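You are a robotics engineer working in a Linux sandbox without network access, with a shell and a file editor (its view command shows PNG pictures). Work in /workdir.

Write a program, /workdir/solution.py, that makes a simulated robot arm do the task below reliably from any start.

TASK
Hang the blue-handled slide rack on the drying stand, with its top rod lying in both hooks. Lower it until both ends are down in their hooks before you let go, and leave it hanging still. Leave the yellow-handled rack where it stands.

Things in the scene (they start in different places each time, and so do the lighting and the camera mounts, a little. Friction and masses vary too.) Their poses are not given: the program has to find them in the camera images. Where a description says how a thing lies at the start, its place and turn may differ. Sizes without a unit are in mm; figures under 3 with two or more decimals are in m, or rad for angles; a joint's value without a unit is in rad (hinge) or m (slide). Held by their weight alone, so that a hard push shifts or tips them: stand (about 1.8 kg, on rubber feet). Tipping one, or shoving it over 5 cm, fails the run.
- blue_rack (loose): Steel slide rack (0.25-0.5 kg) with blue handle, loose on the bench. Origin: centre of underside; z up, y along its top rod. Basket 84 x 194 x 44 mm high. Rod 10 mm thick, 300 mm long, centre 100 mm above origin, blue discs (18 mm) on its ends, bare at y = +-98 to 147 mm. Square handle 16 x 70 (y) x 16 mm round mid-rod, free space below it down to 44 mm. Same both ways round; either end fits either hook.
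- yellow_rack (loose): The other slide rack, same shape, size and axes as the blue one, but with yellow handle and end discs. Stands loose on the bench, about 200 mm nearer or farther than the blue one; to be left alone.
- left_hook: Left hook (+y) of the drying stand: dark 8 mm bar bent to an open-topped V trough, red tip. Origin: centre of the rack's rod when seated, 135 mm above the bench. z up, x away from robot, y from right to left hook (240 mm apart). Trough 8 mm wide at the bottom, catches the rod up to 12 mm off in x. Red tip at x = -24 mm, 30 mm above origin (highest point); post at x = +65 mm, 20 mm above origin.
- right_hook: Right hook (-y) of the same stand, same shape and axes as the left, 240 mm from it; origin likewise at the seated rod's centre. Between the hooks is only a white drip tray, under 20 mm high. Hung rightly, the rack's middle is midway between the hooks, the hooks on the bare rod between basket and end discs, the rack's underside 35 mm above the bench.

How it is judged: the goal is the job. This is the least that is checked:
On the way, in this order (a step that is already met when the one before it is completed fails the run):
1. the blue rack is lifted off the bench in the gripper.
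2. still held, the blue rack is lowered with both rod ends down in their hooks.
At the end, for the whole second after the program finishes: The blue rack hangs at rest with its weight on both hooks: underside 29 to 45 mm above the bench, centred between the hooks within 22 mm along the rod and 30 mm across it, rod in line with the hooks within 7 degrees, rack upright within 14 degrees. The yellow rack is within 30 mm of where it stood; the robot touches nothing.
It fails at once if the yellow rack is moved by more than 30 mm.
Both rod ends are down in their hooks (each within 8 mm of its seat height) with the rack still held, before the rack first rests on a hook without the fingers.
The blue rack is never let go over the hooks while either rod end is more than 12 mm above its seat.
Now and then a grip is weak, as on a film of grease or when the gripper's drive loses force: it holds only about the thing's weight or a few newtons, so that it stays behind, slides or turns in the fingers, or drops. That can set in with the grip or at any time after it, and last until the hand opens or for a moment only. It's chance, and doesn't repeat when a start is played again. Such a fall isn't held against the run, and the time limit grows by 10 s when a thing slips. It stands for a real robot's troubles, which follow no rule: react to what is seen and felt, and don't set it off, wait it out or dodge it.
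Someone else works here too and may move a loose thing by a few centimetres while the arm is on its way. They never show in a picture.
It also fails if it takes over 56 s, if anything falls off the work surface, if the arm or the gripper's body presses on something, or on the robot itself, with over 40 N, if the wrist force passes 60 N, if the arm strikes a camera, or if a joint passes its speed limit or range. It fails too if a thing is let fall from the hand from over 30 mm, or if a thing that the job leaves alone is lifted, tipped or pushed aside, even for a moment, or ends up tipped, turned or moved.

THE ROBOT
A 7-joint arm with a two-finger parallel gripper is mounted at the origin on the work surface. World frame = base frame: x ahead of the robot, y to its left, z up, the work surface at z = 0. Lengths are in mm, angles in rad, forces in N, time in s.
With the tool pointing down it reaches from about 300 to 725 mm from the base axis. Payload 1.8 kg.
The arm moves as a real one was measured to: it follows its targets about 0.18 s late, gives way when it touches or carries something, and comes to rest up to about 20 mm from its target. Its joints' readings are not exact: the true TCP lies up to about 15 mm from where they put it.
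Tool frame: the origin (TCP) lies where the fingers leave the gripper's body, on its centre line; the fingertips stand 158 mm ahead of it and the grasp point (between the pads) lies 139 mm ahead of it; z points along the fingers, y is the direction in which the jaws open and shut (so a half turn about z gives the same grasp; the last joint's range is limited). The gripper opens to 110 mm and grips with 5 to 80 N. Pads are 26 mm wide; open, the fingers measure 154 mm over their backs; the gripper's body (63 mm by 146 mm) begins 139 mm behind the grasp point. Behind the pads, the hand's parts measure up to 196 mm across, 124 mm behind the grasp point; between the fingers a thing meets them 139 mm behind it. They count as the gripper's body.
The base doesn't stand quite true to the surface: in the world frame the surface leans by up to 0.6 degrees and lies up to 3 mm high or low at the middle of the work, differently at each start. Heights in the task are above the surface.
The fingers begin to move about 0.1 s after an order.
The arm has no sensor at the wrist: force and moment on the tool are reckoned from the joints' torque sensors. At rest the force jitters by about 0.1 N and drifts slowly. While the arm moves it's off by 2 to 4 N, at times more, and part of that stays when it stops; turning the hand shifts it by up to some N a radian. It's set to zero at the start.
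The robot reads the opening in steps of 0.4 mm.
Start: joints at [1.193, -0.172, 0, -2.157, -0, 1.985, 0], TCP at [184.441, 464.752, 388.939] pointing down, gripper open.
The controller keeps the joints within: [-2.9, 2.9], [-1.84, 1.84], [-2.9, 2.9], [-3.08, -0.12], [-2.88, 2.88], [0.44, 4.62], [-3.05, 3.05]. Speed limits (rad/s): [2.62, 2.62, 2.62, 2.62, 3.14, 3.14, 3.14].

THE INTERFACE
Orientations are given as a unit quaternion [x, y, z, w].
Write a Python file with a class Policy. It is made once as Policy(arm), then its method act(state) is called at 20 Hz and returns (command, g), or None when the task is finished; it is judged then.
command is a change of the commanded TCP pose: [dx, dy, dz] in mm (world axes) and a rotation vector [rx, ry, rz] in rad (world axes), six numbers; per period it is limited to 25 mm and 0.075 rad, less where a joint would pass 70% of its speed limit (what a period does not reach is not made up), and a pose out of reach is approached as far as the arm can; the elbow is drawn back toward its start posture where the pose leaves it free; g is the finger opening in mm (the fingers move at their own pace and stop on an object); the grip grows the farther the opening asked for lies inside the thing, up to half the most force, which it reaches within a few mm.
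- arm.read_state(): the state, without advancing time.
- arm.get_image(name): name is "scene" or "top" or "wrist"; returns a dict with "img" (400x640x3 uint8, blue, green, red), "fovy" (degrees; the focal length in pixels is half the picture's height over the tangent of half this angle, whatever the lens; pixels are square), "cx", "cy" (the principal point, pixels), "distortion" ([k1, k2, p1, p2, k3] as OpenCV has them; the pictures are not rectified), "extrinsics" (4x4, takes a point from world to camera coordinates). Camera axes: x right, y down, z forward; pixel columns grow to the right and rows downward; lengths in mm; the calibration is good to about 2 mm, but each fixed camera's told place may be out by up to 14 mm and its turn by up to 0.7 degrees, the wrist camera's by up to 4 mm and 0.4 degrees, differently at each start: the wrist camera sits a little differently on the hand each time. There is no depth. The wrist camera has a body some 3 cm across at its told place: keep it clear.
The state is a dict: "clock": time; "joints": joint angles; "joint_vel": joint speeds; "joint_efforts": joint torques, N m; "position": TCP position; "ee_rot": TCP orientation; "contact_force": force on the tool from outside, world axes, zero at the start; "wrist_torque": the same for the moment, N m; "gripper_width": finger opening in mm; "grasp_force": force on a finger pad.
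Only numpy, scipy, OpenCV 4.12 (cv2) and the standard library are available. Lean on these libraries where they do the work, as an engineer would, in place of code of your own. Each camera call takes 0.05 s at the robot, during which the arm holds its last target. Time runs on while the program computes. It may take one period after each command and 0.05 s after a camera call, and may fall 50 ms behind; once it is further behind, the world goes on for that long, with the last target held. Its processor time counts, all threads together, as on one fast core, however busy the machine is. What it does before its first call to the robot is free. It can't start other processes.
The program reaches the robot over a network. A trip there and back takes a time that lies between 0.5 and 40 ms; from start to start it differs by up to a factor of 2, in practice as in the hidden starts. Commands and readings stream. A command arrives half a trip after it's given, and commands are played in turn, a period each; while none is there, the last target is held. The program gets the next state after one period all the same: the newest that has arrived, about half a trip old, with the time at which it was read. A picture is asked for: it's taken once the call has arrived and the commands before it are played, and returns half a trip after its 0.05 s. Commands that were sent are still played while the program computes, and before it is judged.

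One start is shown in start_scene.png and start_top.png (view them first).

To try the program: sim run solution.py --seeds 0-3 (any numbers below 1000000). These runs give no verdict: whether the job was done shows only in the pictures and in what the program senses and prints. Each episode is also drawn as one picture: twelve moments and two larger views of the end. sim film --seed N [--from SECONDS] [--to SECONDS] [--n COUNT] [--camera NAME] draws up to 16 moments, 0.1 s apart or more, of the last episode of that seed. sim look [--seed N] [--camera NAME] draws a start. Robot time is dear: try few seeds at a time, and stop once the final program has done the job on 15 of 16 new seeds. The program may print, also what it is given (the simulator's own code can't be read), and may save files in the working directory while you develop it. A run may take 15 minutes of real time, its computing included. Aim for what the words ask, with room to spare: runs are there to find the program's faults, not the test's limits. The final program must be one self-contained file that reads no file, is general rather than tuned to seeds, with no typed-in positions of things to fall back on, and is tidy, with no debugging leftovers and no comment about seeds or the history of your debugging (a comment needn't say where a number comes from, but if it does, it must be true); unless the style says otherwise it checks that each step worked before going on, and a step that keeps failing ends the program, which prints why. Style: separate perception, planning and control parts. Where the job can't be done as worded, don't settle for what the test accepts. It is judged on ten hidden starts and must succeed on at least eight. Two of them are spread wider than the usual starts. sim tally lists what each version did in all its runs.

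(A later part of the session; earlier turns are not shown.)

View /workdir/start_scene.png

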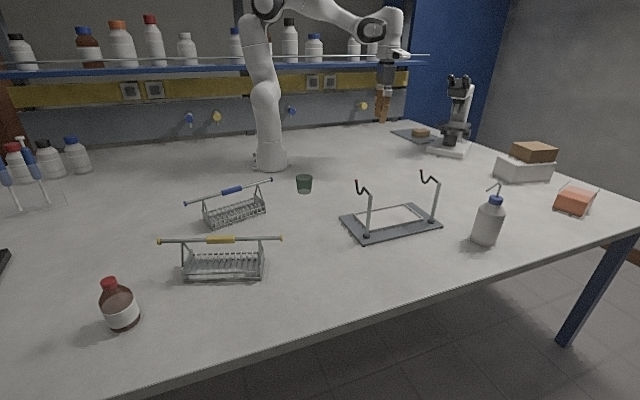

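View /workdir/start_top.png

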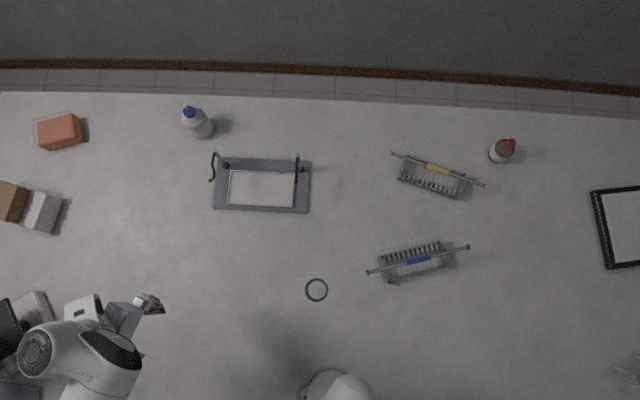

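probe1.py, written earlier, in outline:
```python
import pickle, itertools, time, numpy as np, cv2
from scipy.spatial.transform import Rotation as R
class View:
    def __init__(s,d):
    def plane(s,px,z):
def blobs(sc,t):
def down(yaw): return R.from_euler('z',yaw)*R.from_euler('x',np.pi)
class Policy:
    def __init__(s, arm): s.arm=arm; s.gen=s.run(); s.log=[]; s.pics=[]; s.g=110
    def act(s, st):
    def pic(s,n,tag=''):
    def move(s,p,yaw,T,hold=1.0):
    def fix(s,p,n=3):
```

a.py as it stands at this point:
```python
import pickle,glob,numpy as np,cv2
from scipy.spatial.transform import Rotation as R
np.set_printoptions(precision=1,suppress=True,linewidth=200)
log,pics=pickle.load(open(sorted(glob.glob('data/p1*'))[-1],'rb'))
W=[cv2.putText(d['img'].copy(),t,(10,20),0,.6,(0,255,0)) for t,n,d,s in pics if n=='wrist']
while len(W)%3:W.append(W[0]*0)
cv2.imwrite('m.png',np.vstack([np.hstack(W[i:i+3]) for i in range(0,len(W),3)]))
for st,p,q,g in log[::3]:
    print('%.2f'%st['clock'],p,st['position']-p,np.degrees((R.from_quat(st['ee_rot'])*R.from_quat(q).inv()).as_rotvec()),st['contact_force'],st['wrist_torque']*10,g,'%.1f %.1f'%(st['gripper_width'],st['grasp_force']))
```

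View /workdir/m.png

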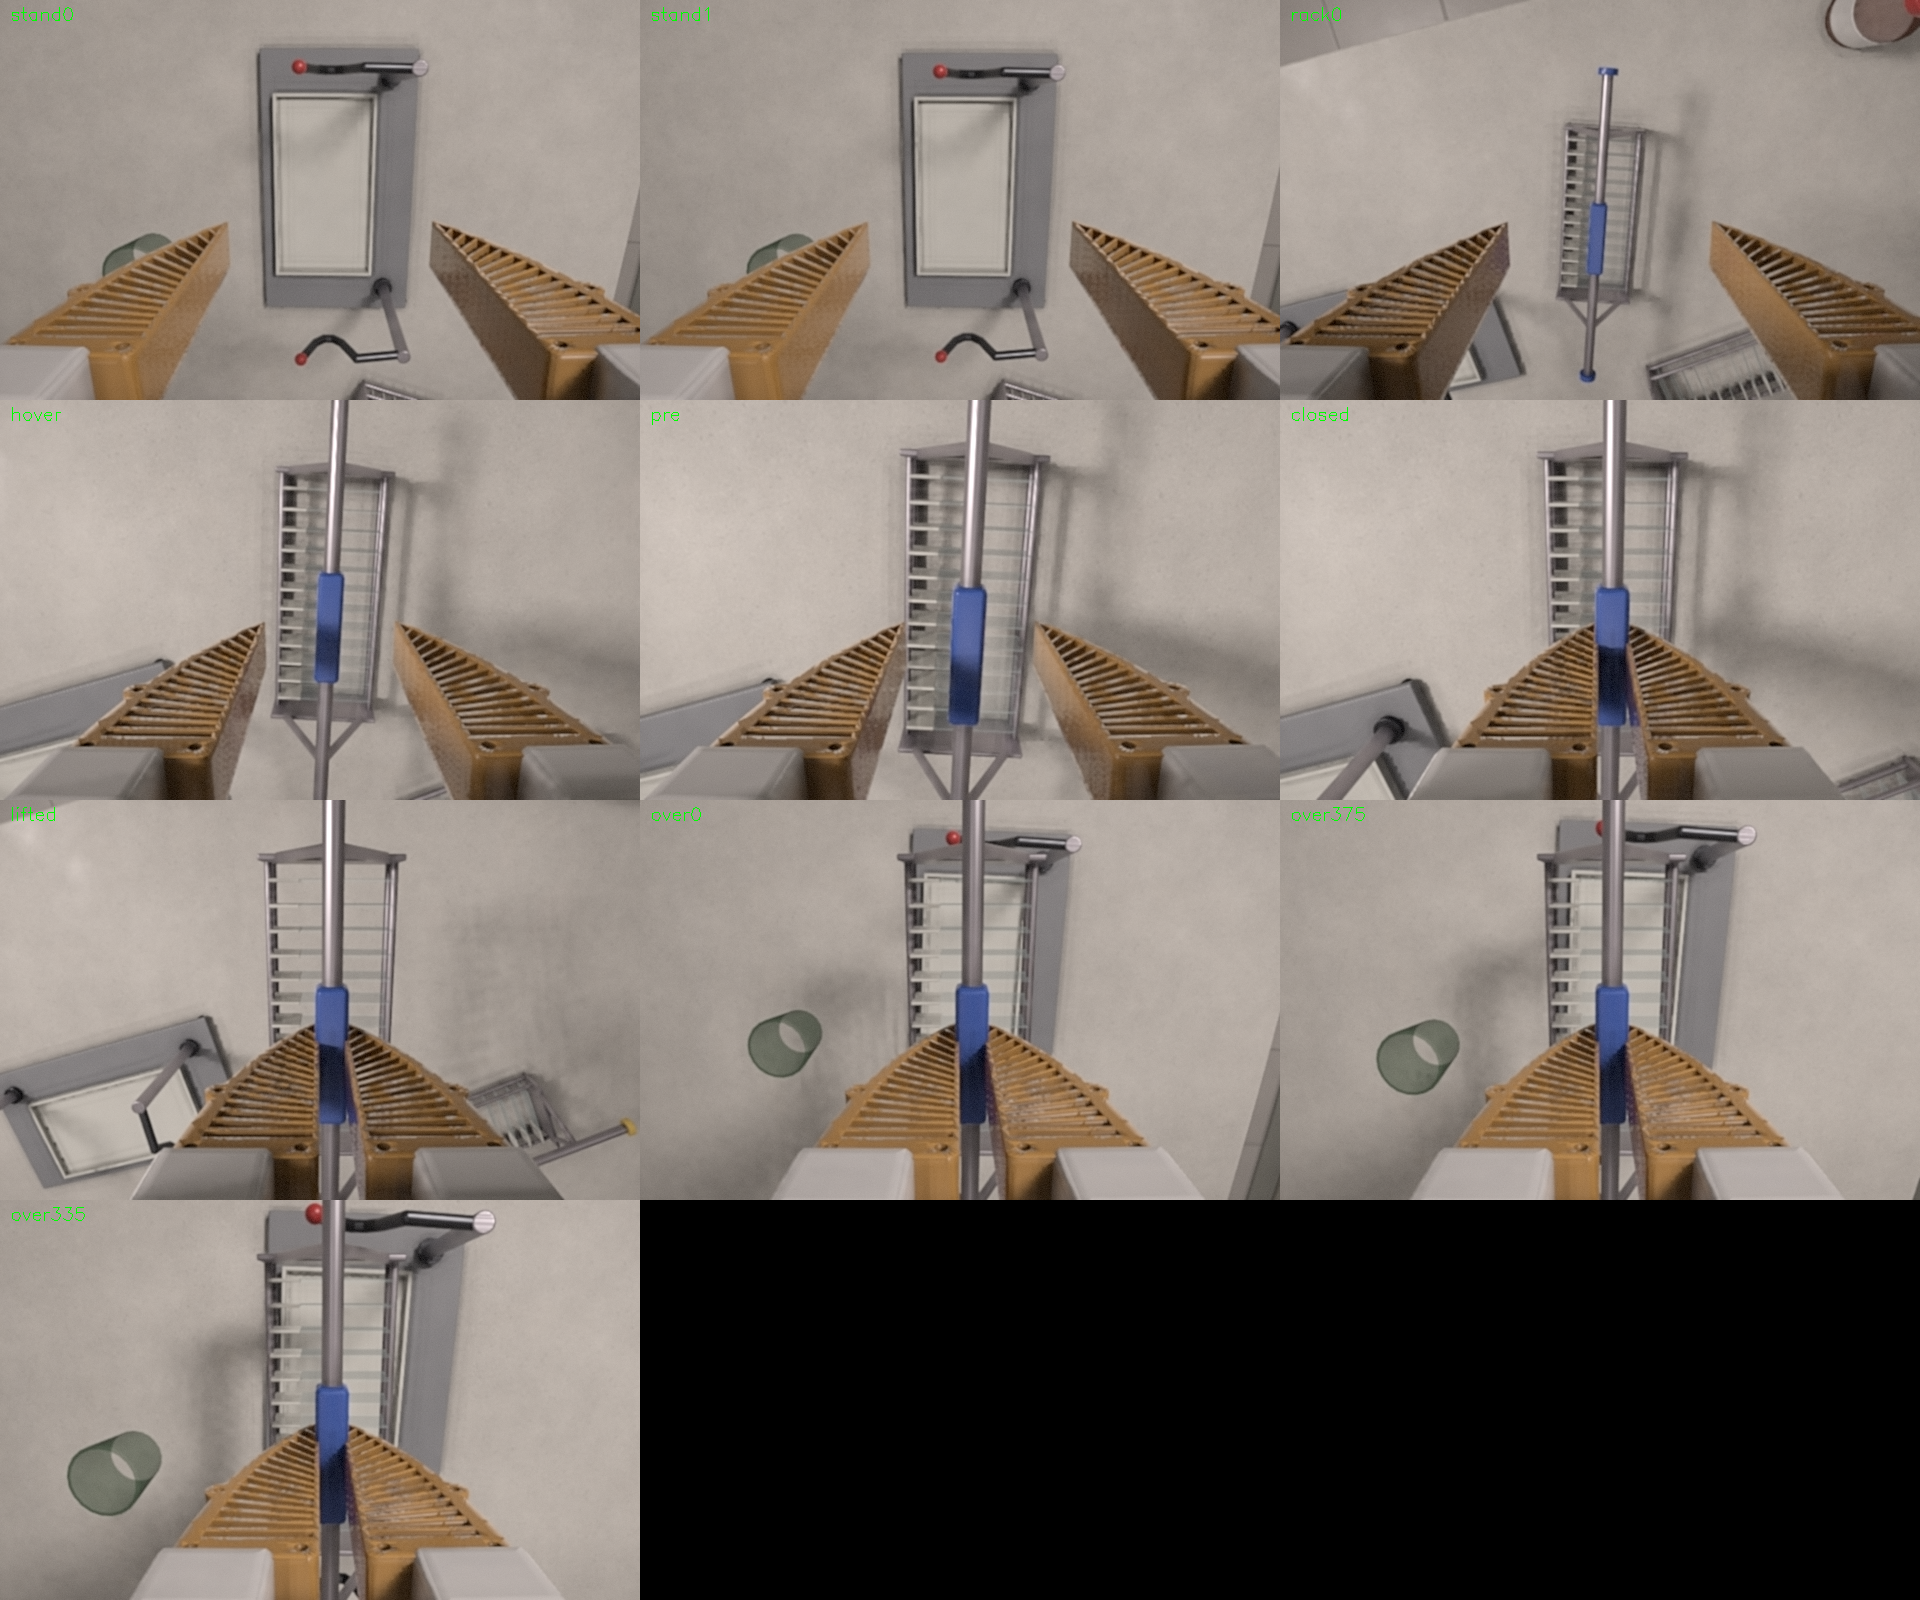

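```bash
cd /workdir; cat > a.py <<'E'
import pickle,glob,numpy as np,cv2
from probe1 import View
from scipy.spatial.transform import Rotation as R
np.set_printoptions(precision=2,suppress=True,linewidth=200)
log,pics=pickle.load(open(sorted(glob.glob('data/p1*'))[-1],'rb'))
o=[]
for t,n,d,s in pics:
    if n=='scene' and t in('start','over0','over335'):
        v=View(d); c=np.dstack([np.clip(v.blue*8,0,255),v.img[...,1]*.3,np.clip(v.red*16,0,255)]).astype(np.uint8)
        o.append(cv2.resize(np.hstack([v.img[110:310,220:460],c[110:310,220:460]]),None,fx=3,fy=3,interpolation=cv2.INTER_CUBIC))
cv2.imwrite('m.png',np.vstack(o))
def fk(q):
    a=[0,0,0,82.5,-82.5,0,88];d=[333,0,316,0,384,0,0];al=np.array([0,-1,1,1,-1,1,1])*np.pi/2;T=np.eye(4)
    for i in range(7):
        A=np.eye(4);A[:3,:3]=(R.from_euler('x',al[i])*R.from_euler('z',q[i])).as_matrix();A[:3,3]=[a[i],-np.sin(al[i])*d[i],np.cos(al[i])*d[i]];T=T@A
    return T
for st,*_ in log[::40]:
    T=fk(st['joints']);print(st['joints'],st['position'],(np.linalg.inv(T)@np.r_[st['position'],1])[:3])
for t,n,d,s in pics:
    if n=='wrist':
        T=np.eye(4);T[:3,:3]=R.from_quat(s['ee_rot']).as_matrix();T[:3,3]=s['position']
        print(t,s['clock'],(np.linalg.inv(T)@np.linalg.inv(d['extrinsics']))[:3,3])
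        v=View(d)
        if t.startswith(('stand','over')):
            from probe1 import blobs
            c,a,l=blobs(v.red,20); P=v.plane(c[a>30],165); print(P,a[a>30])
E
python3 a.py
```

View /workdir/m.png

```text
[ 1.19 -0.16 -0.   -2.16  0.    1.99  0.  ] [184.7  465.38 384.36] [ -0.   -0.  190.5]
[ 0.72  0.02 -0.41 -1.86  0.    1.89 -1.29] [543.43 171.12 420.82] [  0.   -0.  190.5]
[ 0.5   0.07 -0.22 -1.78  0.01  1.85 -1.33] [559.77 167.97 429.95] [  0.   -0.  190.5]
[ 0.05  0.5  -0.31 -1.18  0.15  1.67 -0.38] [ 690.62 -112.67  427.37] [ -0.   -0.  190.5]
[-0.19  0.75 -0.1  -0.87  0.07  1.65 -0.02] [ 735.28 -178.99  385.52] [ -0.    0.  190.5]
[-0.18  0.52 -0.05 -1.5   0.04  2.02  0.01] [ 682.44 -154.69  287.7 ] [ -0.   -0.  190.5]
[-0.2   0.59 -0.03 -1.52  0.03  2.1   0.01] [ 684.37 -156.55  233.97] [ -0.   -0.  190.5]
[-0.21  0.59 -0.02 -1.52  0.02  2.1   0.01] [ 684.47 -156.7   233.39] [ -0.   -0.  190.5]
[-0.21  0.5  -0.02 -1.17  0.02  1.68  0.01] [ 686.74 -156.89  422.73] [  0.   -0.  190.5]
[-0.08  0.15  0.21 -1.7  -0.01  1.81 -0.96] [597.81  71.81 416.97] [  0.   -0.  190.5]
[ 0.11  0.05  0.15 -1.8  -0.01  1.84 -1.39] [558.49 146.34 425.77] [  0.    0.  190.5]
[ 0.18  0.12  0.08 -1.95 -0.01  2.03 -1.39] [558.8  147.15 335.41] [  0.   -0.  190.5]
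stand0 3.225 [ 78.28  -5.57 -64.27]
[[537.67 263.32 165.  ]
 [546.9   23.24 165.  ]] [172 113]
stand1 4.7 [ 78.32  -5.56 -64.29]
[[537.83 263.12 165.  ]
 [546.74  22.66 165.  ]] [157 119]
rack0 7.9333 [ 78.33  -5.48 -64.41]
hover 11.1167 [ 78.34  -5.48 -64.29]
pre 13.2 [ 78.34  -5.54 -64.28]
closed 14.575 [ 78.34  -5.56 -64.28]
lifted 17.425 [ 78.34  -5.56 -64.28]
over0 20.7833 [ 77.71  -5.37 -64.3 ]
[[538.11 262.64 165.  ]] [162]
over375 22.2 [ 78.32  -5.56 -64.29]
[[534.08 263.88 165.  ]] [59]
over335 23.6333 [ 78.33  -5.57 -64.29]
[[536.17 264.8  165.  ]] [290]
```

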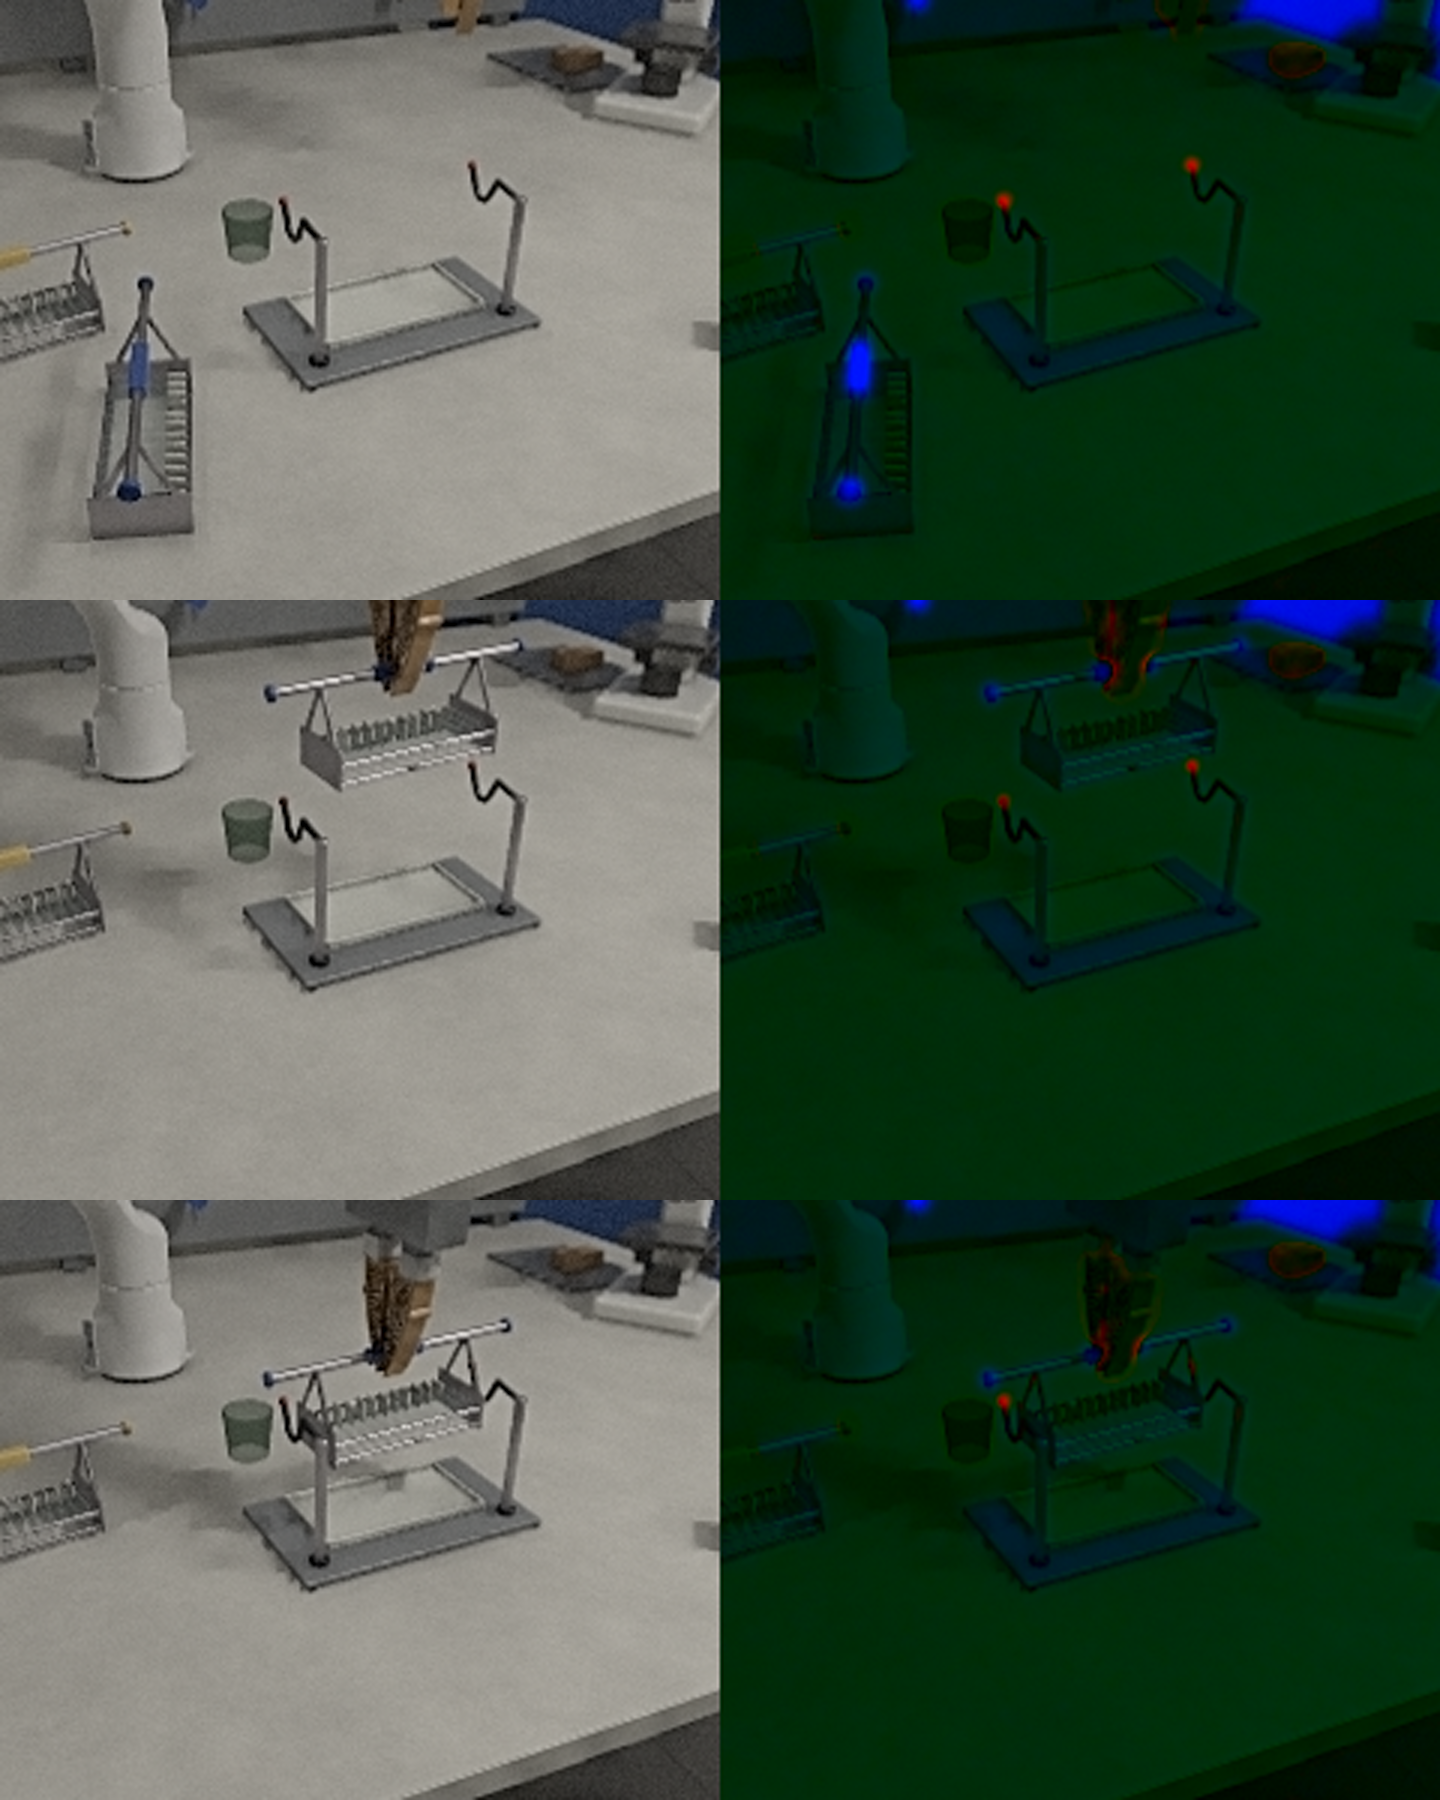

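```bash
cd /workdir; cat > solution.py <<'E'
"""Hang the blue slide rack in the two hooks of the drying stand.

The top camera gives a first guess of where things are. The wrist camera then
measures the hooks, the rack, and the rack in the fingers, so that the errors of
its mount and of the joint readings largely cancel. The scene camera gauges the
heights of the rod's ends against the hooks.

Poses are 4x4 matrices in mm. A "rod frame" has its origin at the rod's centre,
x along the rod and z down. The "hand frame" is the tool frame moved forward to
where the rod is held, so a perfect grasp makes the two coincide.
"""
import itertools
from collections import deque

import cv2
import numpy as np
from scipy.optimize import least_squares
from scipy.spatial.transform import Rotation

# The rack and the stand.
ROD_HEIGHT = 100.0
ROD_HALF = 150.0
HANDLE_HALF = np.array([35.0, 8.0, 8.0])
BASKET_HALF = np.array([97.0, 42.0])
SEAT_HEIGHT = 135.0
HOOK_HALF = 120.0
TIP_AHEAD = 24.0      # red tip, from the seat toward the robot
TIP_ABOVE = 30.0
POST_BEHIND = 65.0

# The robot.
PERIOD = 0.05
HOLD_DEPTH = 131.0    # TCP to rod: well inside the pads, fingertips clear of the basket
FINGER_LENGTH = 158.0
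OPEN_WIDE = 110.0
OPEN_NARROW = 56.0
TIME_LIMIT = 56.0
SLIP_ALLOWANCE = 10.0


class StepFailed(Exception):
    """A step did not have its effect."""


class Dropped(StepFailed):
    """The rack is no longer between the fingers."""


class Slipped(StepFailed):
    """The rack has shifted in the fingers."""


# ------------------------------------------------------------------ geometry

def wrap(angle):
    return (angle + np.pi) % (2 * np.pi) - np.pi


def make_pose(position, yaw, pitch=0.0, roll=0.0):
    """A pose with z pointing down when pitch and roll are zero."""
    pose = np.eye(4)
    pose[:3, :3] = Rotation.from_euler("ZYX", [yaw, pitch, np.pi + roll]).as_matrix()
    pose[:3, 3] = position
    return pose


def pose_vector(pose):
    """The arguments of make_pose, as six numbers."""
    yaw, pitch, roll = Rotation.from_matrix(pose[:3, :3]).as_euler("ZYX")
    return np.r_[pose[:3, 3], yaw, pitch, wrap(roll - np.pi)]


def yaw_of(pose):
    return np.arctan2(pose[1, 0], pose[0, 0])


def shifted(pose, offset):
    """The pose moved along the world's axes."""
    moved = pose.copy()
    moved[:3, 3] += offset
    return moved


def at_height(pose, z):
    return shifted(pose, [0, 0, z - pose[2, 3]])


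def reversed_rod(pose):
    return pose @ np.diag([-1.0, -1.0, 1.0, 1.0])


def transform(pose, points):
    return np.asarray(points, float) @ pose[:3, :3].T + pose[:3, 3]


def along_rod(pose, half):
    """The two points at -half and +half along a rod frame."""
    return transform(pose, [[-half, 0, 0], [half, 0, 0]])


def stand_to_tips(seat):
    """The two red tips, for a stand given by the rod frame of the seated rack."""
    away = seat[:3, 1] * np.sign(seat[0, 1])
    return along_rod(seat, HOOK_HALF) - TIP_AHEAD * away + [0, 0, TIP_ABOVE]


def tips_to_stand(tips):
    """The rod frame of the seated rack, with x toward the left hook."""
    right, left = sorted(tips, key=lambda tip: tip[1])
    yaw = np.arctan2(left[1] - right[1], left[0] - right[0])
    away = np.array([np.sin(yaw), -np.cos(yaw), 0])
    return make_pose((left + right) / 2 + TIP_AHEAD * away - [0, 0, TIP_ABOVE], yaw)


# ---------------------------------------------------------------- perception

class View:
    """One picture, with its camera model and colour scores."""

    def __init__(self, shot):
        image = cv2.GaussianBlur(shot["img"].astype(np.float32), (0, 0), 0.9)
        self.size = np.array(image.shape[1::-1])
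        self.focal = self.size[1] / 2 / np.tan(np.radians(shot["fovy"]) / 2)
        self.matrix = np.array([[self.focal, 0, shot["cx"]], [0, self.focal, shot["cy"]], [0, 0, 1]])
        self.distortion = np.asarray(shot["distortion"], float)
        self.extrinsics = np.asarray(shot["extrinsics"], float)
        self.origin = np.linalg.inv(self.extrinsics)[:3, 3]
        # The grey bench fills most of every view: balance the white on it.
        pixels = image[::8, ::8].reshape(-1, 3)
        grey = pixels[np.ptp(pixels, axis=1) <= 0.25 * pixels.max(axis=1)]
        b, g, r = cv2.split(image * (100 / np.median(grey, axis=0)).astype(np.float32))
        self.blue = b - np.maximum(g, r)
        self.red = r - g - np.abs(g - b)
        self.yellow = np.minimum(g, r) - b - np.abs(r - g) / 2
        self.blue_share = (b - r) / (b + r + 15)   # hardly changed by shadow

    def project(self, points):
        local = transform(self.extrinsics, np.atleast_2d(points))
        zero = np.zeros(3)
        return cv2.projectPoints(local, zero, zero, self.matrix, self.distortion)[0].reshape(-1, 2)

    def rays(self, pixels):
        pixels = np.asarray(pixels, float).reshape(-1, 1, 2)
        flat = cv2.undistortPoints(pixels, self.matrix, self.distortion).reshape(-1, 2)
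        return np.c_[flat, np.ones(len(flat))] @ self.extrinsics[:3, :3]

    def on_plane(self, pixels, point, normal):
        rays = self.rays(pixels)
        return self.origin + rays * (np.dot(point - self.origin, normal) / (rays @ normal))[:, None]

    def on_level(self, pixels, z):
        return self.on_plane(pixels, np.array([0, 0, z]), np.array([0, 0, 1.0]))

    def pixels_per_mm(self, point):
        return self.focal / transform(self.extrinsics, point)[2]

    def spot_near(self, score, pixel, radius, level):
        """Centre of the strongest spot of a score near a pixel, or None."""
        low = np.maximum(np.round(pixel - radius), 0).astype(int)
        high = np.minimum(np.round(pixel + radius) + 1, self.size).astype(int)
        if np.any(high - low < 5):
            return None
        window = score[low[1]:high[1], low[0]:high[0]]
        window = window - np.median(window)
        peak = np.unravel_index(np.argmax(window), window.shape)
        if window[peak] < level:
            return None
        weight = window - 0.5 * window[peak]
        labels = cv2.connectedComponents((weight > 0).astype(np.uint8))[1]
        rows, columns = np.nonzero(labels == labels[peak])
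        spot = np.c_[columns, rows]
        if np.any(spot == 0) or np.any(spot == high - low - 1):
            return None
        return low + np.average(spot, axis=0, weights=weight[rows, columns])


def blobs(mask, least_area):
    """The pixels (column, row) of each connected region of a mask."""
    count, labels, stats, _ = cv2.connectedComponentsWithStats(mask.astype(np.uint8))
    for label in range(1, count):
        x, y, width, height, area = stats[label]
        if area >= least_area:
            yield np.argwhere(labels[y:y + height, x:x + width] == label)[:, ::-1] + [x, y]


def within_work_area(point):
    return point[0] > 150 and 250 < np.hypot(point[0], point[1]) < 860


def find_stand(view, level):
    """The stand, from the best pair of small red spots a hook spacing apart."""
    height = SEAT_HEIGHT + TIP_ABOVE
    spots = []
    for pixels in blobs(view.red > level, 3):
        weights = view.red[pixels[:, 1], pixels[:, 0]] - level
        centre = np.average(pixels, axis=0, weights=weights)
        point = view.on_level(centre, height)[0]
        diameter = 2 * np.sqrt(len(pixels) / np.pi) / view.pixels_per_mm(point)
        if within_work_area(point) and 4 < diameter < 28:
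            spots.append((point, weights.max() + level))
    best, best_merit = None, 0.0
    for (a, strength_a), (b, strength_b) in itertools.combinations(spots, 2):
        span = np.linalg.norm(a - b)
        merit = min(strength_a, strength_b) * (1 - ((span - 2 * HOOK_HALF) / 22) ** 2)
        if merit > best_merit and abs(a[1] - b[1]) > 0.5 * span:
            best, best_merit = np.array([a, b]), merit
    return best


def measure_stand(view):
    """The stand from close by, where the spacing of the tips also gives their distance."""
    tips = find_stand(view, 18)
    if tips is None:
        return None
    scale = 2 * HOOK_HALF / np.linalg.norm(tips[0] - tips[1])
    return tips_to_stand(view.origin + scale * (tips - view.origin))


def find_handle(view, mask, height):
    """The blob most like a handle at about this height: its rod frame and its pixels."""
    best, best_misfit = None, 1.0
    for pixels in blobs(mask, 40):
        points = view.on_level(pixels[::1 + len(pixels) // 400], height)
        centre = points.mean(axis=0)
        variances, axes = np.linalg.eigh(np.cov(points[:, :2].T))
        width, length = np.sqrt(12 * np.abs(variances))
        misfit = np.hypot((length - 74) / 35, (width - 19) / 20)
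        if within_work_area(centre) and length > 2 * width and misfit < best_misfit:
            best = make_pose(centre, np.arctan2(axes[1, 1], axes[0, 1])), pixels
            best_misfit = misfit
    return best


def find_rack(view, score):
    """A standing rack from far above, by the colour score of its handle."""
    for level in (16, 11, 22):
        handle = find_handle(view, score > level, ROD_HEIGHT)
        if handle is not None:
            return handle[0]
    return None


HANDLE_CORNERS = (HANDLE_HALF - 0.5) * list(itertools.product((-1, 1), repeat=3))


def outline_distances(view, pose, outline):
    """Signed distances in pixels from outline points to the handle's silhouette."""
    corners = view.project(transform(pose, HANDLE_CORNERS))
    hull = corners[cv2.convexHull(corners.astype(np.float32), returnPoints=False).ravel()]
    edges = np.roll(hull, -1, axis=0) - hull
    normals = np.c_[edges[:, 1], -edges[:, 0]] / np.linalg.norm(edges, axis=1)[:, None]
    return (outline @ normals.T - np.sum(hull * normals, axis=1)).max(axis=1)


def measure_rack(view, expected, height_spread, use_discs=False):
    """The blue rack's rod frame from the wrist camera, or None.

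    The handle's outline is fitted, and the end discs where they are in view. Without
    both discs the pitch cannot be seen and stays as expected.
    """
    mask = cv2.morphologyEx((view.blue_share > 0.2).astype(np.uint8), cv2.MORPH_OPEN, np.ones((5, 5)))
    handle = find_handle(view, mask, expected[2, 3] + HANDLE_HALF[2] / 2)
    if handle is None:
        return None
    rough, pixels = handle
    region = np.zeros_like(mask)
    region[pixels[:, 1], pixels[:, 0]] = 1
    outline = cv2.findContours(region, cv2.RETR_EXTERNAL, cv2.CHAIN_APPROX_NONE)[0][0][:, 0]
    outline = outline[np.all((outline > 1) & (outline < view.size - 2), axis=1)]
    outline = outline[::1 + len(outline) // 80].astype(float)
    if rough[:3, 0] @ expected[:3, 0] < 0:
        rough = reversed_rod(rough)
    prior = pose_vector(expected)

    def residuals(x, discs):
        pose = make_pose(x[:3], x[3], x[4], prior[5])
        ends = view.project(along_rod(pose, ROD_HALF))
        pitch_spread = 0.3 if len(discs) == 2 else 0.003
        return np.concatenate([0.5 * outline_distances(view, pose, outline),
                               [(x[2] - prior[2]) / height_spread, (x[4] - prior[4]) / pitch_spread],
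                               *(2 * (ends[end] - pixel) for end, pixel in discs.items())])

    def fit(start, discs):
        return least_squares(residuals, start, args=(discs,), loss="soft_l1", x_scale=[1, 1, 3, .01, .01],
                             ftol=1e-3, max_nfev=15).x

    x = fit(np.r_[rough[:2, 3], prior[2], yaw_of(rough), prior[4]], {})
    if use_discs:
        ends = along_rod(make_pose(x[:3], x[3], x[4]), ROD_HALF)
        spots = [view.spot_near(view.blue, view.project(end)[0], 45 * view.pixels_per_mm(end), 12)
                 for end in ends]
        x = fit(x, {end: spot for end, spot in enumerate(spots) if spot is not None})
    pose = make_pose(x[:3], x[3], x[4], prior[5])
    return pose if np.median(np.abs(outline_distances(view, pose, outline))) < 2.5 else None


def tip_displacement(view, seat):
    """How far the tip on the wrist camera's side lies from where it should, or None."""
    tip = stand_to_tips(seat)[1]
    spot = view.spot_near(view.red, view.project(tip)[0], 40 * view.pixels_per_mm(tip), 25)
    return None if spot is None else view.on_level(spot, tip[2])[0] - tip


class HeightGauge:
    """Reads the heights of the rod's ends near the stand in the scene camera."""

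    def __init__(self):
        self.anchors = None    # (tip, its pixel as seen minus as predicted), for both tips

    def register(self, view, seat):
        """Take out the scene camera's mounting error on the measured tips."""
        tips = stand_to_tips(seat)
        predicted = view.project(tips)
        seen = [view.spot_near(view.red, pixel, 18, 3.5) for pixel in predicted]
        if all(spot is not None for spot in seen):
            errors = np.array(seen) - predicted
            if np.linalg.norm(errors[0] - errors[1]) < 3:
                self.anchors = list(zip(tips, errors))

    def end_heights(self, view, rod, radius):
        """Heights of the discs at -x and +x of a rod expected about here, or None."""
        if self.anchors is None:
            return None
        heights = []
        for end in along_rod(rod, ROD_HALF):
            error = min(self.anchors, key=lambda anchor: np.linalg.norm(anchor[0] - end))[1]
            spot = view.spot_near(view.blue, view.project(end)[0] + error, radius, 4)
            if spot is None:
                return None
            heights.append(view.on_plane(spot - error, end, rod[:3, 1])[0])
        if abs(np.linalg.norm(heights[0] - heights[1]) - 2 * ROD_HALF) > 20:
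            return None
        return np.array(heights)[:, 2]


# ------------------------------------------------------------------ planning

LOOK_HEIGHT = 300.0      # hand height from which a whole rack or stand is in view
CARRY_ABOVE = 160.0      # rod above its seat with the basket clear of the tips
ALIGN_ABOVE = 52.0       # rod above its seat and just clear of the tips
HOVER_ABOVE = 55.0       # hand above the rod with the fingertips clear of the handle
TWIST_LIMIT = 2.7        # of the last joint, with a margin


def twist(pose):
    """About the last joint's angle for a hand pose."""
    return wrap(np.arctan2(pose[1, 3], pose[0, 3]) - yaw_of(pose))


def reachable(pose):
    """The pose, drawn toward the base if the elbow would have to straighten fully."""
    shoulder_height, wrist_above_tcp, wrist_offset, arm_length = 333.0, 190.5, 88.0, 702.0
    rise = pose[2, 3] + HOLD_DEPTH + wrist_above_tcp - shoulder_height
    radius = np.hypot(*pose[:2, 3])
    limit = wrist_offset + np.sqrt(arm_length ** 2 - rise ** 2)
    return shifted(pose, np.r_[pose[:2, 3] * min(0.0, limit / radius - 1), 0])


def choose_grasp(rack, seat):
    """The rack the way round that needs the least turn to the seat, within the joint's range."""
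    options = [pose for pose in (rack, reversed_rod(rack)) if abs(twist(pose)) < TWIST_LIMIT]
    return min(options, key=lambda pose: abs(twist(pose) - twist(seat)))


def choose_seat(seat, rack, hand):
    """The seat the way round that needs the least turning, above all with the rack in hand."""
    def turning(option):
        carry = abs(twist(choose_grasp(rack, option)) - twist(option))
        return carry + 0.3 * abs(twist(hand) - twist(option))
    return min((seat, reversed_rod(seat)), key=turning)


def look_pose(rod, lead):
    """Above a rod frame; the camera looks back along x, so the hand leads a little."""
    level = make_pose([rod[0, 3], rod[1, 3], LOOK_HEIGHT], yaw_of(rod))
    return reachable(shifted(level, lead * level[:3, 0]))


# ------------------------------------------------------------------- control

class Servo:
    """Moves the hand along smooth references, and integrates away sag and friction.

    The motion methods are generators that yield one command per period.
    """

    LAG = 0.25     # from reference to reading, s
    GAIN = 2.0     # integral gain, 1/s

    def __init__(self, state):
        self.state = state
        self.opening = OPEN_WIDE
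        self.holding = False
        self.reference = self._unwound(self.hand)
        self.history = deque([(state["clock"], self.reference)], maxlen=20)
        self.forces = deque(maxlen=4)
        self.commanded = self.hand

    def update(self, state):
        self.state = state
        self.forces.append(np.array(state["contact_force"]))

    @property
    def clock(self):
        return self.state["clock"]

    @property
    def force(self):
        return np.mean(self.forces, axis=0)

    @property
    def hand(self):
        pose = np.eye(4)
        pose[:3, :3] = Rotation.from_quat(self.state["ee_rot"]).as_matrix()
        pose[:3, 3] = self.state["position"] + HOLD_DEPTH * pose[:3, 2]
        return pose

    @property
    def target(self):
        return make_pose(self.reference[:3], *self.reference[3:])

    @property
    def fingers_on_handle(self):
        return 7 < self.state["gripper_width"] < 26

    @staticmethod
    def _unwound(pose):
        """Pose vector whose yaw can be interpolated without winding up the last joint."""
        vector = pose_vector(pose)
        vector[3] = np.arctan2(pose[1, 3], pose[0, 3]) - twist(pose)
        return vector

    def _error(self, vector):
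        """Position and rotation vector from the hand to a pose vector."""
        hand, wanted = self.hand, make_pose(vector[:3], *vector[3:])
        turn = Rotation.from_matrix(wanted[:3, :3] @ hand[:3, :3].T).as_rotvec()
        return np.r_[wanted[:3, 3] - hand[:3, 3], turn]

    def step(self, reference, correct=True):
        """One period toward a new reference; without correction the arm stays compliant."""
        if self.holding and not self.fingers_on_handle:
            self.holding = False
            raise Dropped("the rack left the fingers")
        before, after = self.target, make_pose(reference[:3], *reference[3:])
        shift = after[:3, 3] - before[:3, 3]
        turn = Rotation.from_matrix(after[:3, :3] @ before[:3, :3].T).as_rotvec()
        if correct:
            times, past = zip(*self.history)
            due = np.array([np.interp(self.clock - self.LAG, times, axis) for axis in np.transpose(past)])
            bound = np.array([10, 10, 10, 0.04, 0.04, 0.04])
            correction = self.GAIN * PERIOD * np.clip(self._error(due), -bound, bound)
            shift, turn = shift + correction[:3], turn + correction[3:]
        self.reference = reference
        self.history.append((self.clock, reference))
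        old_axis = self.commanded[:3, 2].copy()
        self.commanded[:3, :3] = Rotation.from_rotvec(turn).as_matrix() @ self.commanded[:3, :3]
        yield np.r_[shift - HOLD_DEPTH * (self.commanded[:3, 2] - old_axis), turn]

    def wait(self, seconds, correct=False):
        for _ in range(round(seconds / PERIOD)):
            yield from self.step(self.reference, correct)

    def move(self, goal, speed=260.0, force_limit=18.0):
        """A straight move at this mean speed, given up if the hand meets something."""
        start, change = self.reference, self._unwound(goal) - self.reference
        distance = np.linalg.norm(change[:3])
        duration = max(distance / speed, np.sqrt(distance / 200), np.linalg.norm(change[3:]) / 0.9, 0.2)
        rest = self.force
        for phase in np.linspace(0, 1, int(np.ceil(duration / PERIOD)) + 1)[1:]:
            if np.linalg.norm(self.force - rest) > force_limit:
                yield from self.give_way()
                raise StepFailed("the hand met something on its way")
            yield from self.step(start + change * phase ** 2 * (3 - 2 * phase))

    def give_way(self):
        """Draw the reference back to where the hand is."""
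        start, here = self.reference, self._unwound(self.hand)
        for phase in np.linspace(0, 1, 5)[1:]:
            yield from self.step(start + (here - start) * phase, correct=False)

    def settle(self, tolerance, patience=1.5):
        """Wait until the hand is still and near its reference; returns the distance left."""
        deadline = self.clock + patience
        recent = deque(maxlen=3)
        while True:
            error = self._error(self.reference)
            recent.append(error[:3])
            distance = np.linalg.norm(error[:3])
            still = len(recent) == 3 and np.linalg.norm(recent[0] - recent[-1]) < 0.3 * tolerance
            close = distance < tolerance and np.linalg.norm(error[3:]) < 0.008 * tolerance
            if still and close or self.clock > deadline:
                return distance
            yield from self.step(self.reference)

    def go(self, goal, tolerance, speed=260.0):
        yield from self.move(goal, speed)
        if (yield from self.settle(tolerance)) > tolerance + 8:
            raise StepFailed("the hand did not get to its goal")

    def lower_onto(self, height, press, overtravel):
        """Lower the hand to a height and on, compliantly, until the load is taken and pressed on.

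        Returns the rise in upward force.
        """
        free = self.force[2]
        while self.reference[2] > height - overtravel and self.force[2] - free < press:
            clearance = self.reference[2] - height
            speed = 70.0 if clearance > 20 else 35.0
            yield from self.step(self.reference - [0, 0, speed * PERIOD, 0, 0, 0], correct=clearance > 8)
        yield from self.wait(0.35)
        return self.force[2] - free

    def close(self):
        """Close the fingers; returns whether they hold something as thick as the handle."""
        self.opening = 0.0
        yield from self.wait(0.55)
        self.holding = self.fingers_on_handle
        return self.holding

    def open(self):
        self.holding = False
        self.opening = OPEN_NARROW
        yield from self.wait(0.45)
        if self.state["gripper_width"] < OPEN_NARROW - 15:
            raise StepFailed("the fingers did not open")


# ---------------------------------------------------------------------- task

class Policy:
    ATTEMPTS = 5
    SLIP = 5.0       # shift in the fingers that counts as a slip, mm

    def __init__(self, arm):
        self.arm = arm
        self.servo = None
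        self.gauge = HeightGauge()
        self.seat = None       # rod frame of the rack when hung
        self.rack = None       # rod frame of the rack where it was last seen
        self.in_hand = None    # rod frame of the held rack in the hand frame
        self.steps = self.run()

    def act(self, state):
        if self.servo is None:
            self.servo = Servo(state)
        self.servo.update(state)
        try:
            return next(self.steps), self.servo.opening
        except StopIteration:
            return None

    def say(self, text):
        print(f"{self.servo.clock:5.1f} s  {text}")

    def look(self, camera):
        view = View(self.arm.get_image(camera))
        self.servo.state = self.arm.read_state()
        return view

    def run(self):
        try:
            yield from self.find_things()
            yield from self.survey_stand()
            yield from self.pick_up()
            yield from self.carry()
            yield from self.lower_into_hooks()
            yield from self.let_go()
            self.say("done: the rack hangs in both hooks")
        except StepFailed as failure:
            self.say(f"gave up: {failure}")

    def find_things(self):
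        for _ in range(4):
            view = self.look("top")
            tips, rack = find_stand(view, 5), find_rack(view, view.blue)
            if tips is not None and rack is not None:
                self.rack = rack
                self.seat = choose_seat(tips_to_stand(tips), rack, self.servo.hand)
                return
            yield from self.servo.wait(PERIOD)
        raise StepFailed("the top camera does not show the stand and the blue rack")

    def survey_stand(self):
        for _ in range(3):
            yield from self.servo.go(look_pose(self.seat, 20), 5)
            seat = measure_stand(self.look("wrist"))
            if seat is not None:
                self.seat = seat if seat[:3, 0] @ self.seat[:3, 0] > 0 else reversed_rod(seat)
                self.gauge.register(self.look("scene"), self.seat)
                self.say(f"stand {pose_vector(self.seat).round(2)} {self.gauge.anchors}")
                return
        raise StepFailed("the wrist camera does not show both hooks")

    def see_rack(self, height_spread, use_discs=False):
        rack = measure_rack(self.look("wrist"), self.rack, height_spread, use_discs)
        if rack is None:
            raise StepFailed("the wrist camera does not show the blue rack")
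        moved = np.linalg.norm(rack[:3, 3] - self.rack[:3, 3])
        self.rack = rack
        self.say(f"rack {pose_vector(rack).round(2)}")
        return moved

    def pick_up(self):
        servo = self.servo
        self.rack = choose_grasp(self.rack, self.seat)
        yield from servo.go(look_pose(self.rack, 35), 8)
        self.see_rack(30, use_discs=True)
        servo.opening = OPEN_NARROW
        for _ in range(4):
            yield from servo.go(shifted(self.rack, [0, 0, HOVER_ABOVE]), 5)
            if self.see_rack(0.3) > 10:
                continue
            yield from servo.go(self.rack, 3, speed=100)
            if self.see_rack(0.3) < 6:
                break
            yield from servo.move(shifted(servo.target, [0, 0, HOVER_ABOVE]))
        else:
            raise StepFailed("the rack does not stay where it is seen")
        if not (yield from servo.close()):
            raise StepFailed("the fingers closed on nothing")
        self.in_hand = np.linalg.inv(servo.hand) @ self.rack
        self.see_held_rack()
        yield from servo.go(shifted(servo.target, [0, 0, 22]), 8)
        if self.see_held_rack() > self.SLIP:
            raise Slipped("the rack did not rise with the hand")

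    def see_held_rack(self):
        """Measure the rack in the fingers; returns how far it has shifted there."""
        view = self.look("wrist")
        hand = self.servo.hand
        rack = measure_rack(view, hand @ self.in_hand, 20)
        if rack is None:
            raise Dropped("the handle is not seen between the fingers")
        before, self.in_hand = self.in_hand, np.linalg.inv(hand) @ rack
        self.view = view
        self.say(f"in hand {self.in_hand[:3,3].round(1)} {np.degrees(Rotation.from_matrix(self.in_hand[:3,:3]).as_rotvec()).round(1)}")
        return np.linalg.norm(self.in_hand[:3, 3] - before[:3, 3])

    def hand_over_seat(self, height):
        return shifted(self.seat, [0, 0, height]) @ np.linalg.inv(self.in_hand)

    def carry(self):
        servo = self.servo
        over = reachable(self.hand_over_seat(CARRY_ABOVE))
        yield from servo.move(reachable(at_height(servo.target, over[2, 3])))
        yield from servo.go(over, 6)
        self.see_held_rack()
        self.say(f"tip {tip_displacement(self.view, self.seat)}")
        self.say(f"ends {self.gauge.end_heights(self.look('scene'), servo.hand @ self.in_hand, 12)} {along_rod(servo.hand @ self.in_hand,150)[:,2]}")

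    def lower_into_hooks(self):
        servo = self.servo
        yield from servo.go(self.hand_over_seat(ALIGN_ABOVE), 2.5, speed=130)
        self.see_held_rack()
        self.say(f"tip {tip_displacement(self.view, self.seat)}")
        self.say(f"ends {self.gauge.end_heights(self.look('scene'), servo.hand @ self.in_hand, 12)} {along_rod(servo.hand @ self.in_hand,150)[:,2]}")
        support = yield from servo.lower_onto(self.hand_over_seat(0)[2, 3], 9, 30)
        self.see_held_rack()
        self.say(f"support {support:.1f} off {transform(np.linalg.inv(self.seat), along_rod(servo.hand @ self.in_hand,120)).round(1)}")
        self.say(f"ends {self.gauge.end_heights(self.look('scene'), servo.hand @ self.in_hand, 12)} {along_rod(servo.hand @ self.in_hand,150)[:,2]}")

    def let_go(self):
        servo = self.servo
        yield from servo.open()
        yield from servo.move(shifted(servo.target, [0, 0, 100]))
        servo.opening = OPEN_WIDE
        yield from servo.go(shifted(look_pose(self.seat, 35), [0, 0, 30]), 8)
        self.rack = self.seat
        self.see_rack(30, use_discs=True)
        self.say(f"ends {self.gauge.end_heights(self.look('scene'), self.rack, 12)}")
E
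cat > a.py <<'E'
import pickle,glob,numpy as np,cv2,time
from solution import *
np.set_printoptions(precision=2,suppress=True,linewidth=200)
log,pics=pickle.load(open(sorted(glob.glob('data/p1*'))[-1],'rb'))
o=[];g=HeightGauge();H=None
for t,n,d,s in pics:
    t0=time.process_time();v=View(d);hand=Servo(s).hand;im=d['img'].copy()
    if t=='start' and n=='top':
        rack=find_rack(v,v.blue);print(find_stand(v,5),pose_vector(rack),pose_vector(find_rack(v,v.yellow)))
        if rack[0,0]<0: rack=reversed_rod(rack)
    elif t.startswith('stand') and n=='wrist':
        seat=measure_stand(v);print(pose_vector(seat)); P=v.project(np.r_[along_rod(seat,120)-[0,0,5],stand_to_tips(seat)])
    elif t=='stand1' and n=='scene': g.register(v,seat);print(g.anchors)
    elif n=='wrist':
        if t=='rack0': rack=measure_rack(v,rack,30,True)
        elif t in('hover','pre'): print(pose_vector(measure_rack(v,rack,20)));rack=measure_rack(v,rack,.3)
        else:
            rack=measure_rack(v,rack if H is None else hand@H,20);H=np.linalg.inv(hand)@rack;print(H[:3,3],np.degrees(Rotation.from_matrix(H[:3,:3]).as_rotvec()),tip_displacement(v,seat))
        print(t,pose_vector(rack),time.process_time()-t0);P=v.project(np.r_[transform(rack,HANDLE_CORNERS),along_rod(rack,150)])
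    elif n=='scene' and t.startswith('over'): print(g.end_heights(v,rack,12),along_rod(rack,150)[:,2])
    if n=='wrist':
        im[cv2.morphologyEx((v.blue_share>.2).astype(np.uint8),cv2.MORPH_GRADIENT,np.array([[0,1],[1,1]],np.uint8))>0]=(255,255,0)
        im=cv2.resize(im[:,240:440],None,fx=2,fy=2)
        for p in P: cv2.circle(im,tuple(((p-[240,0])*2+.5).astype(int).tolist()),2,(0,255,0),-1)
        o.append(im)
cv2.imwrite('m.png',np.vstack([np.hstack(o[:5]),np.hstack(o[5:])]))
E
python3 a.py
```

View /workdir/m.png

```text
[[541.66  25.94 165.  ]
 [529.35 265.38 165.  ]] [ 703.6  -175.34  100.      2.85    0.      0.  ] [ 447.98 -269.34  100.      1.76    0.      0.  ]
[566.32 144.36 135.6    1.61   0.     0.  ]
[566.34 144.11 135.93   1.61   0.     0.  ]
[(array([546.85,  23.3 , 165.93]), array([2.43, 2.73])), (array([537.86, 263.13, 165.93]), array([0.29, 2.6 ]))]
rack0 [ 688.21 -157.86  102.31   -0.3     0.04    0.  ] 0.050792640000000056
[ 681.77 -154.77   86.34   -0.29    0.04    0.  ]
hover [ 685.53 -155.48  102.16   -0.29    0.04    0.  ] 0.03732692500000012
[ 681.03 -153.32   89.72   -0.29    0.04    0.  ]
pre [ 684.55 -153.98  101.51   -0.29    0.04    0.  ] 0.04382313199999999
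[-4.38  1.21 15.72] [-0.21 -2.05 -0.74] None
closed [ 678.96 -156.05   86.7    -0.24    0.04    0.  ] 0.023891086000000117
[-4.05  1.82 17.53] [-0.23 -2.06 -2.56] None
lifted [ 683.57 -157.2   273.79   -0.2     0.03    0.  ] 0.025054354999999973
[-5.1   1.72 20.36] [-0.19 -2.06 -0.77] [ 0.25 -0.43  0.  ]
over0 [559.74 140.67 275.02   1.66   0.04   0.  ] 0.025984914999999997
None [280.77 269.27]
[-4.78  1.62 20.71] [-0.19 -2.07 -0.93] [-3.78  0.67  0.  ]
over375 [553.24 141.36 226.28   1.67   0.04   0.03] 0.0257001830000001
None [232.61 219.95]
Traceback (most recent call last):
  File "/workdir/a.py", line 18, in <module>
    rack=measure_rack(v,rack if H is None else hand@H,20);H=np.linalg.inv(hand)@rack;print(H[:3,3],np.degrees(Rotation.from_matrix(H[:3,:3]).as_rotvec()),tip_displacement(v,seat))
                                                            ~~~~~~~~~~~~~~~~~~~^~~~~
ValueError: matmul: Input operand 1 does not have enough dimensions (has 0, gufunc core with signature (n?,k),(k,m?)->(n?,m?) requires 1)
```

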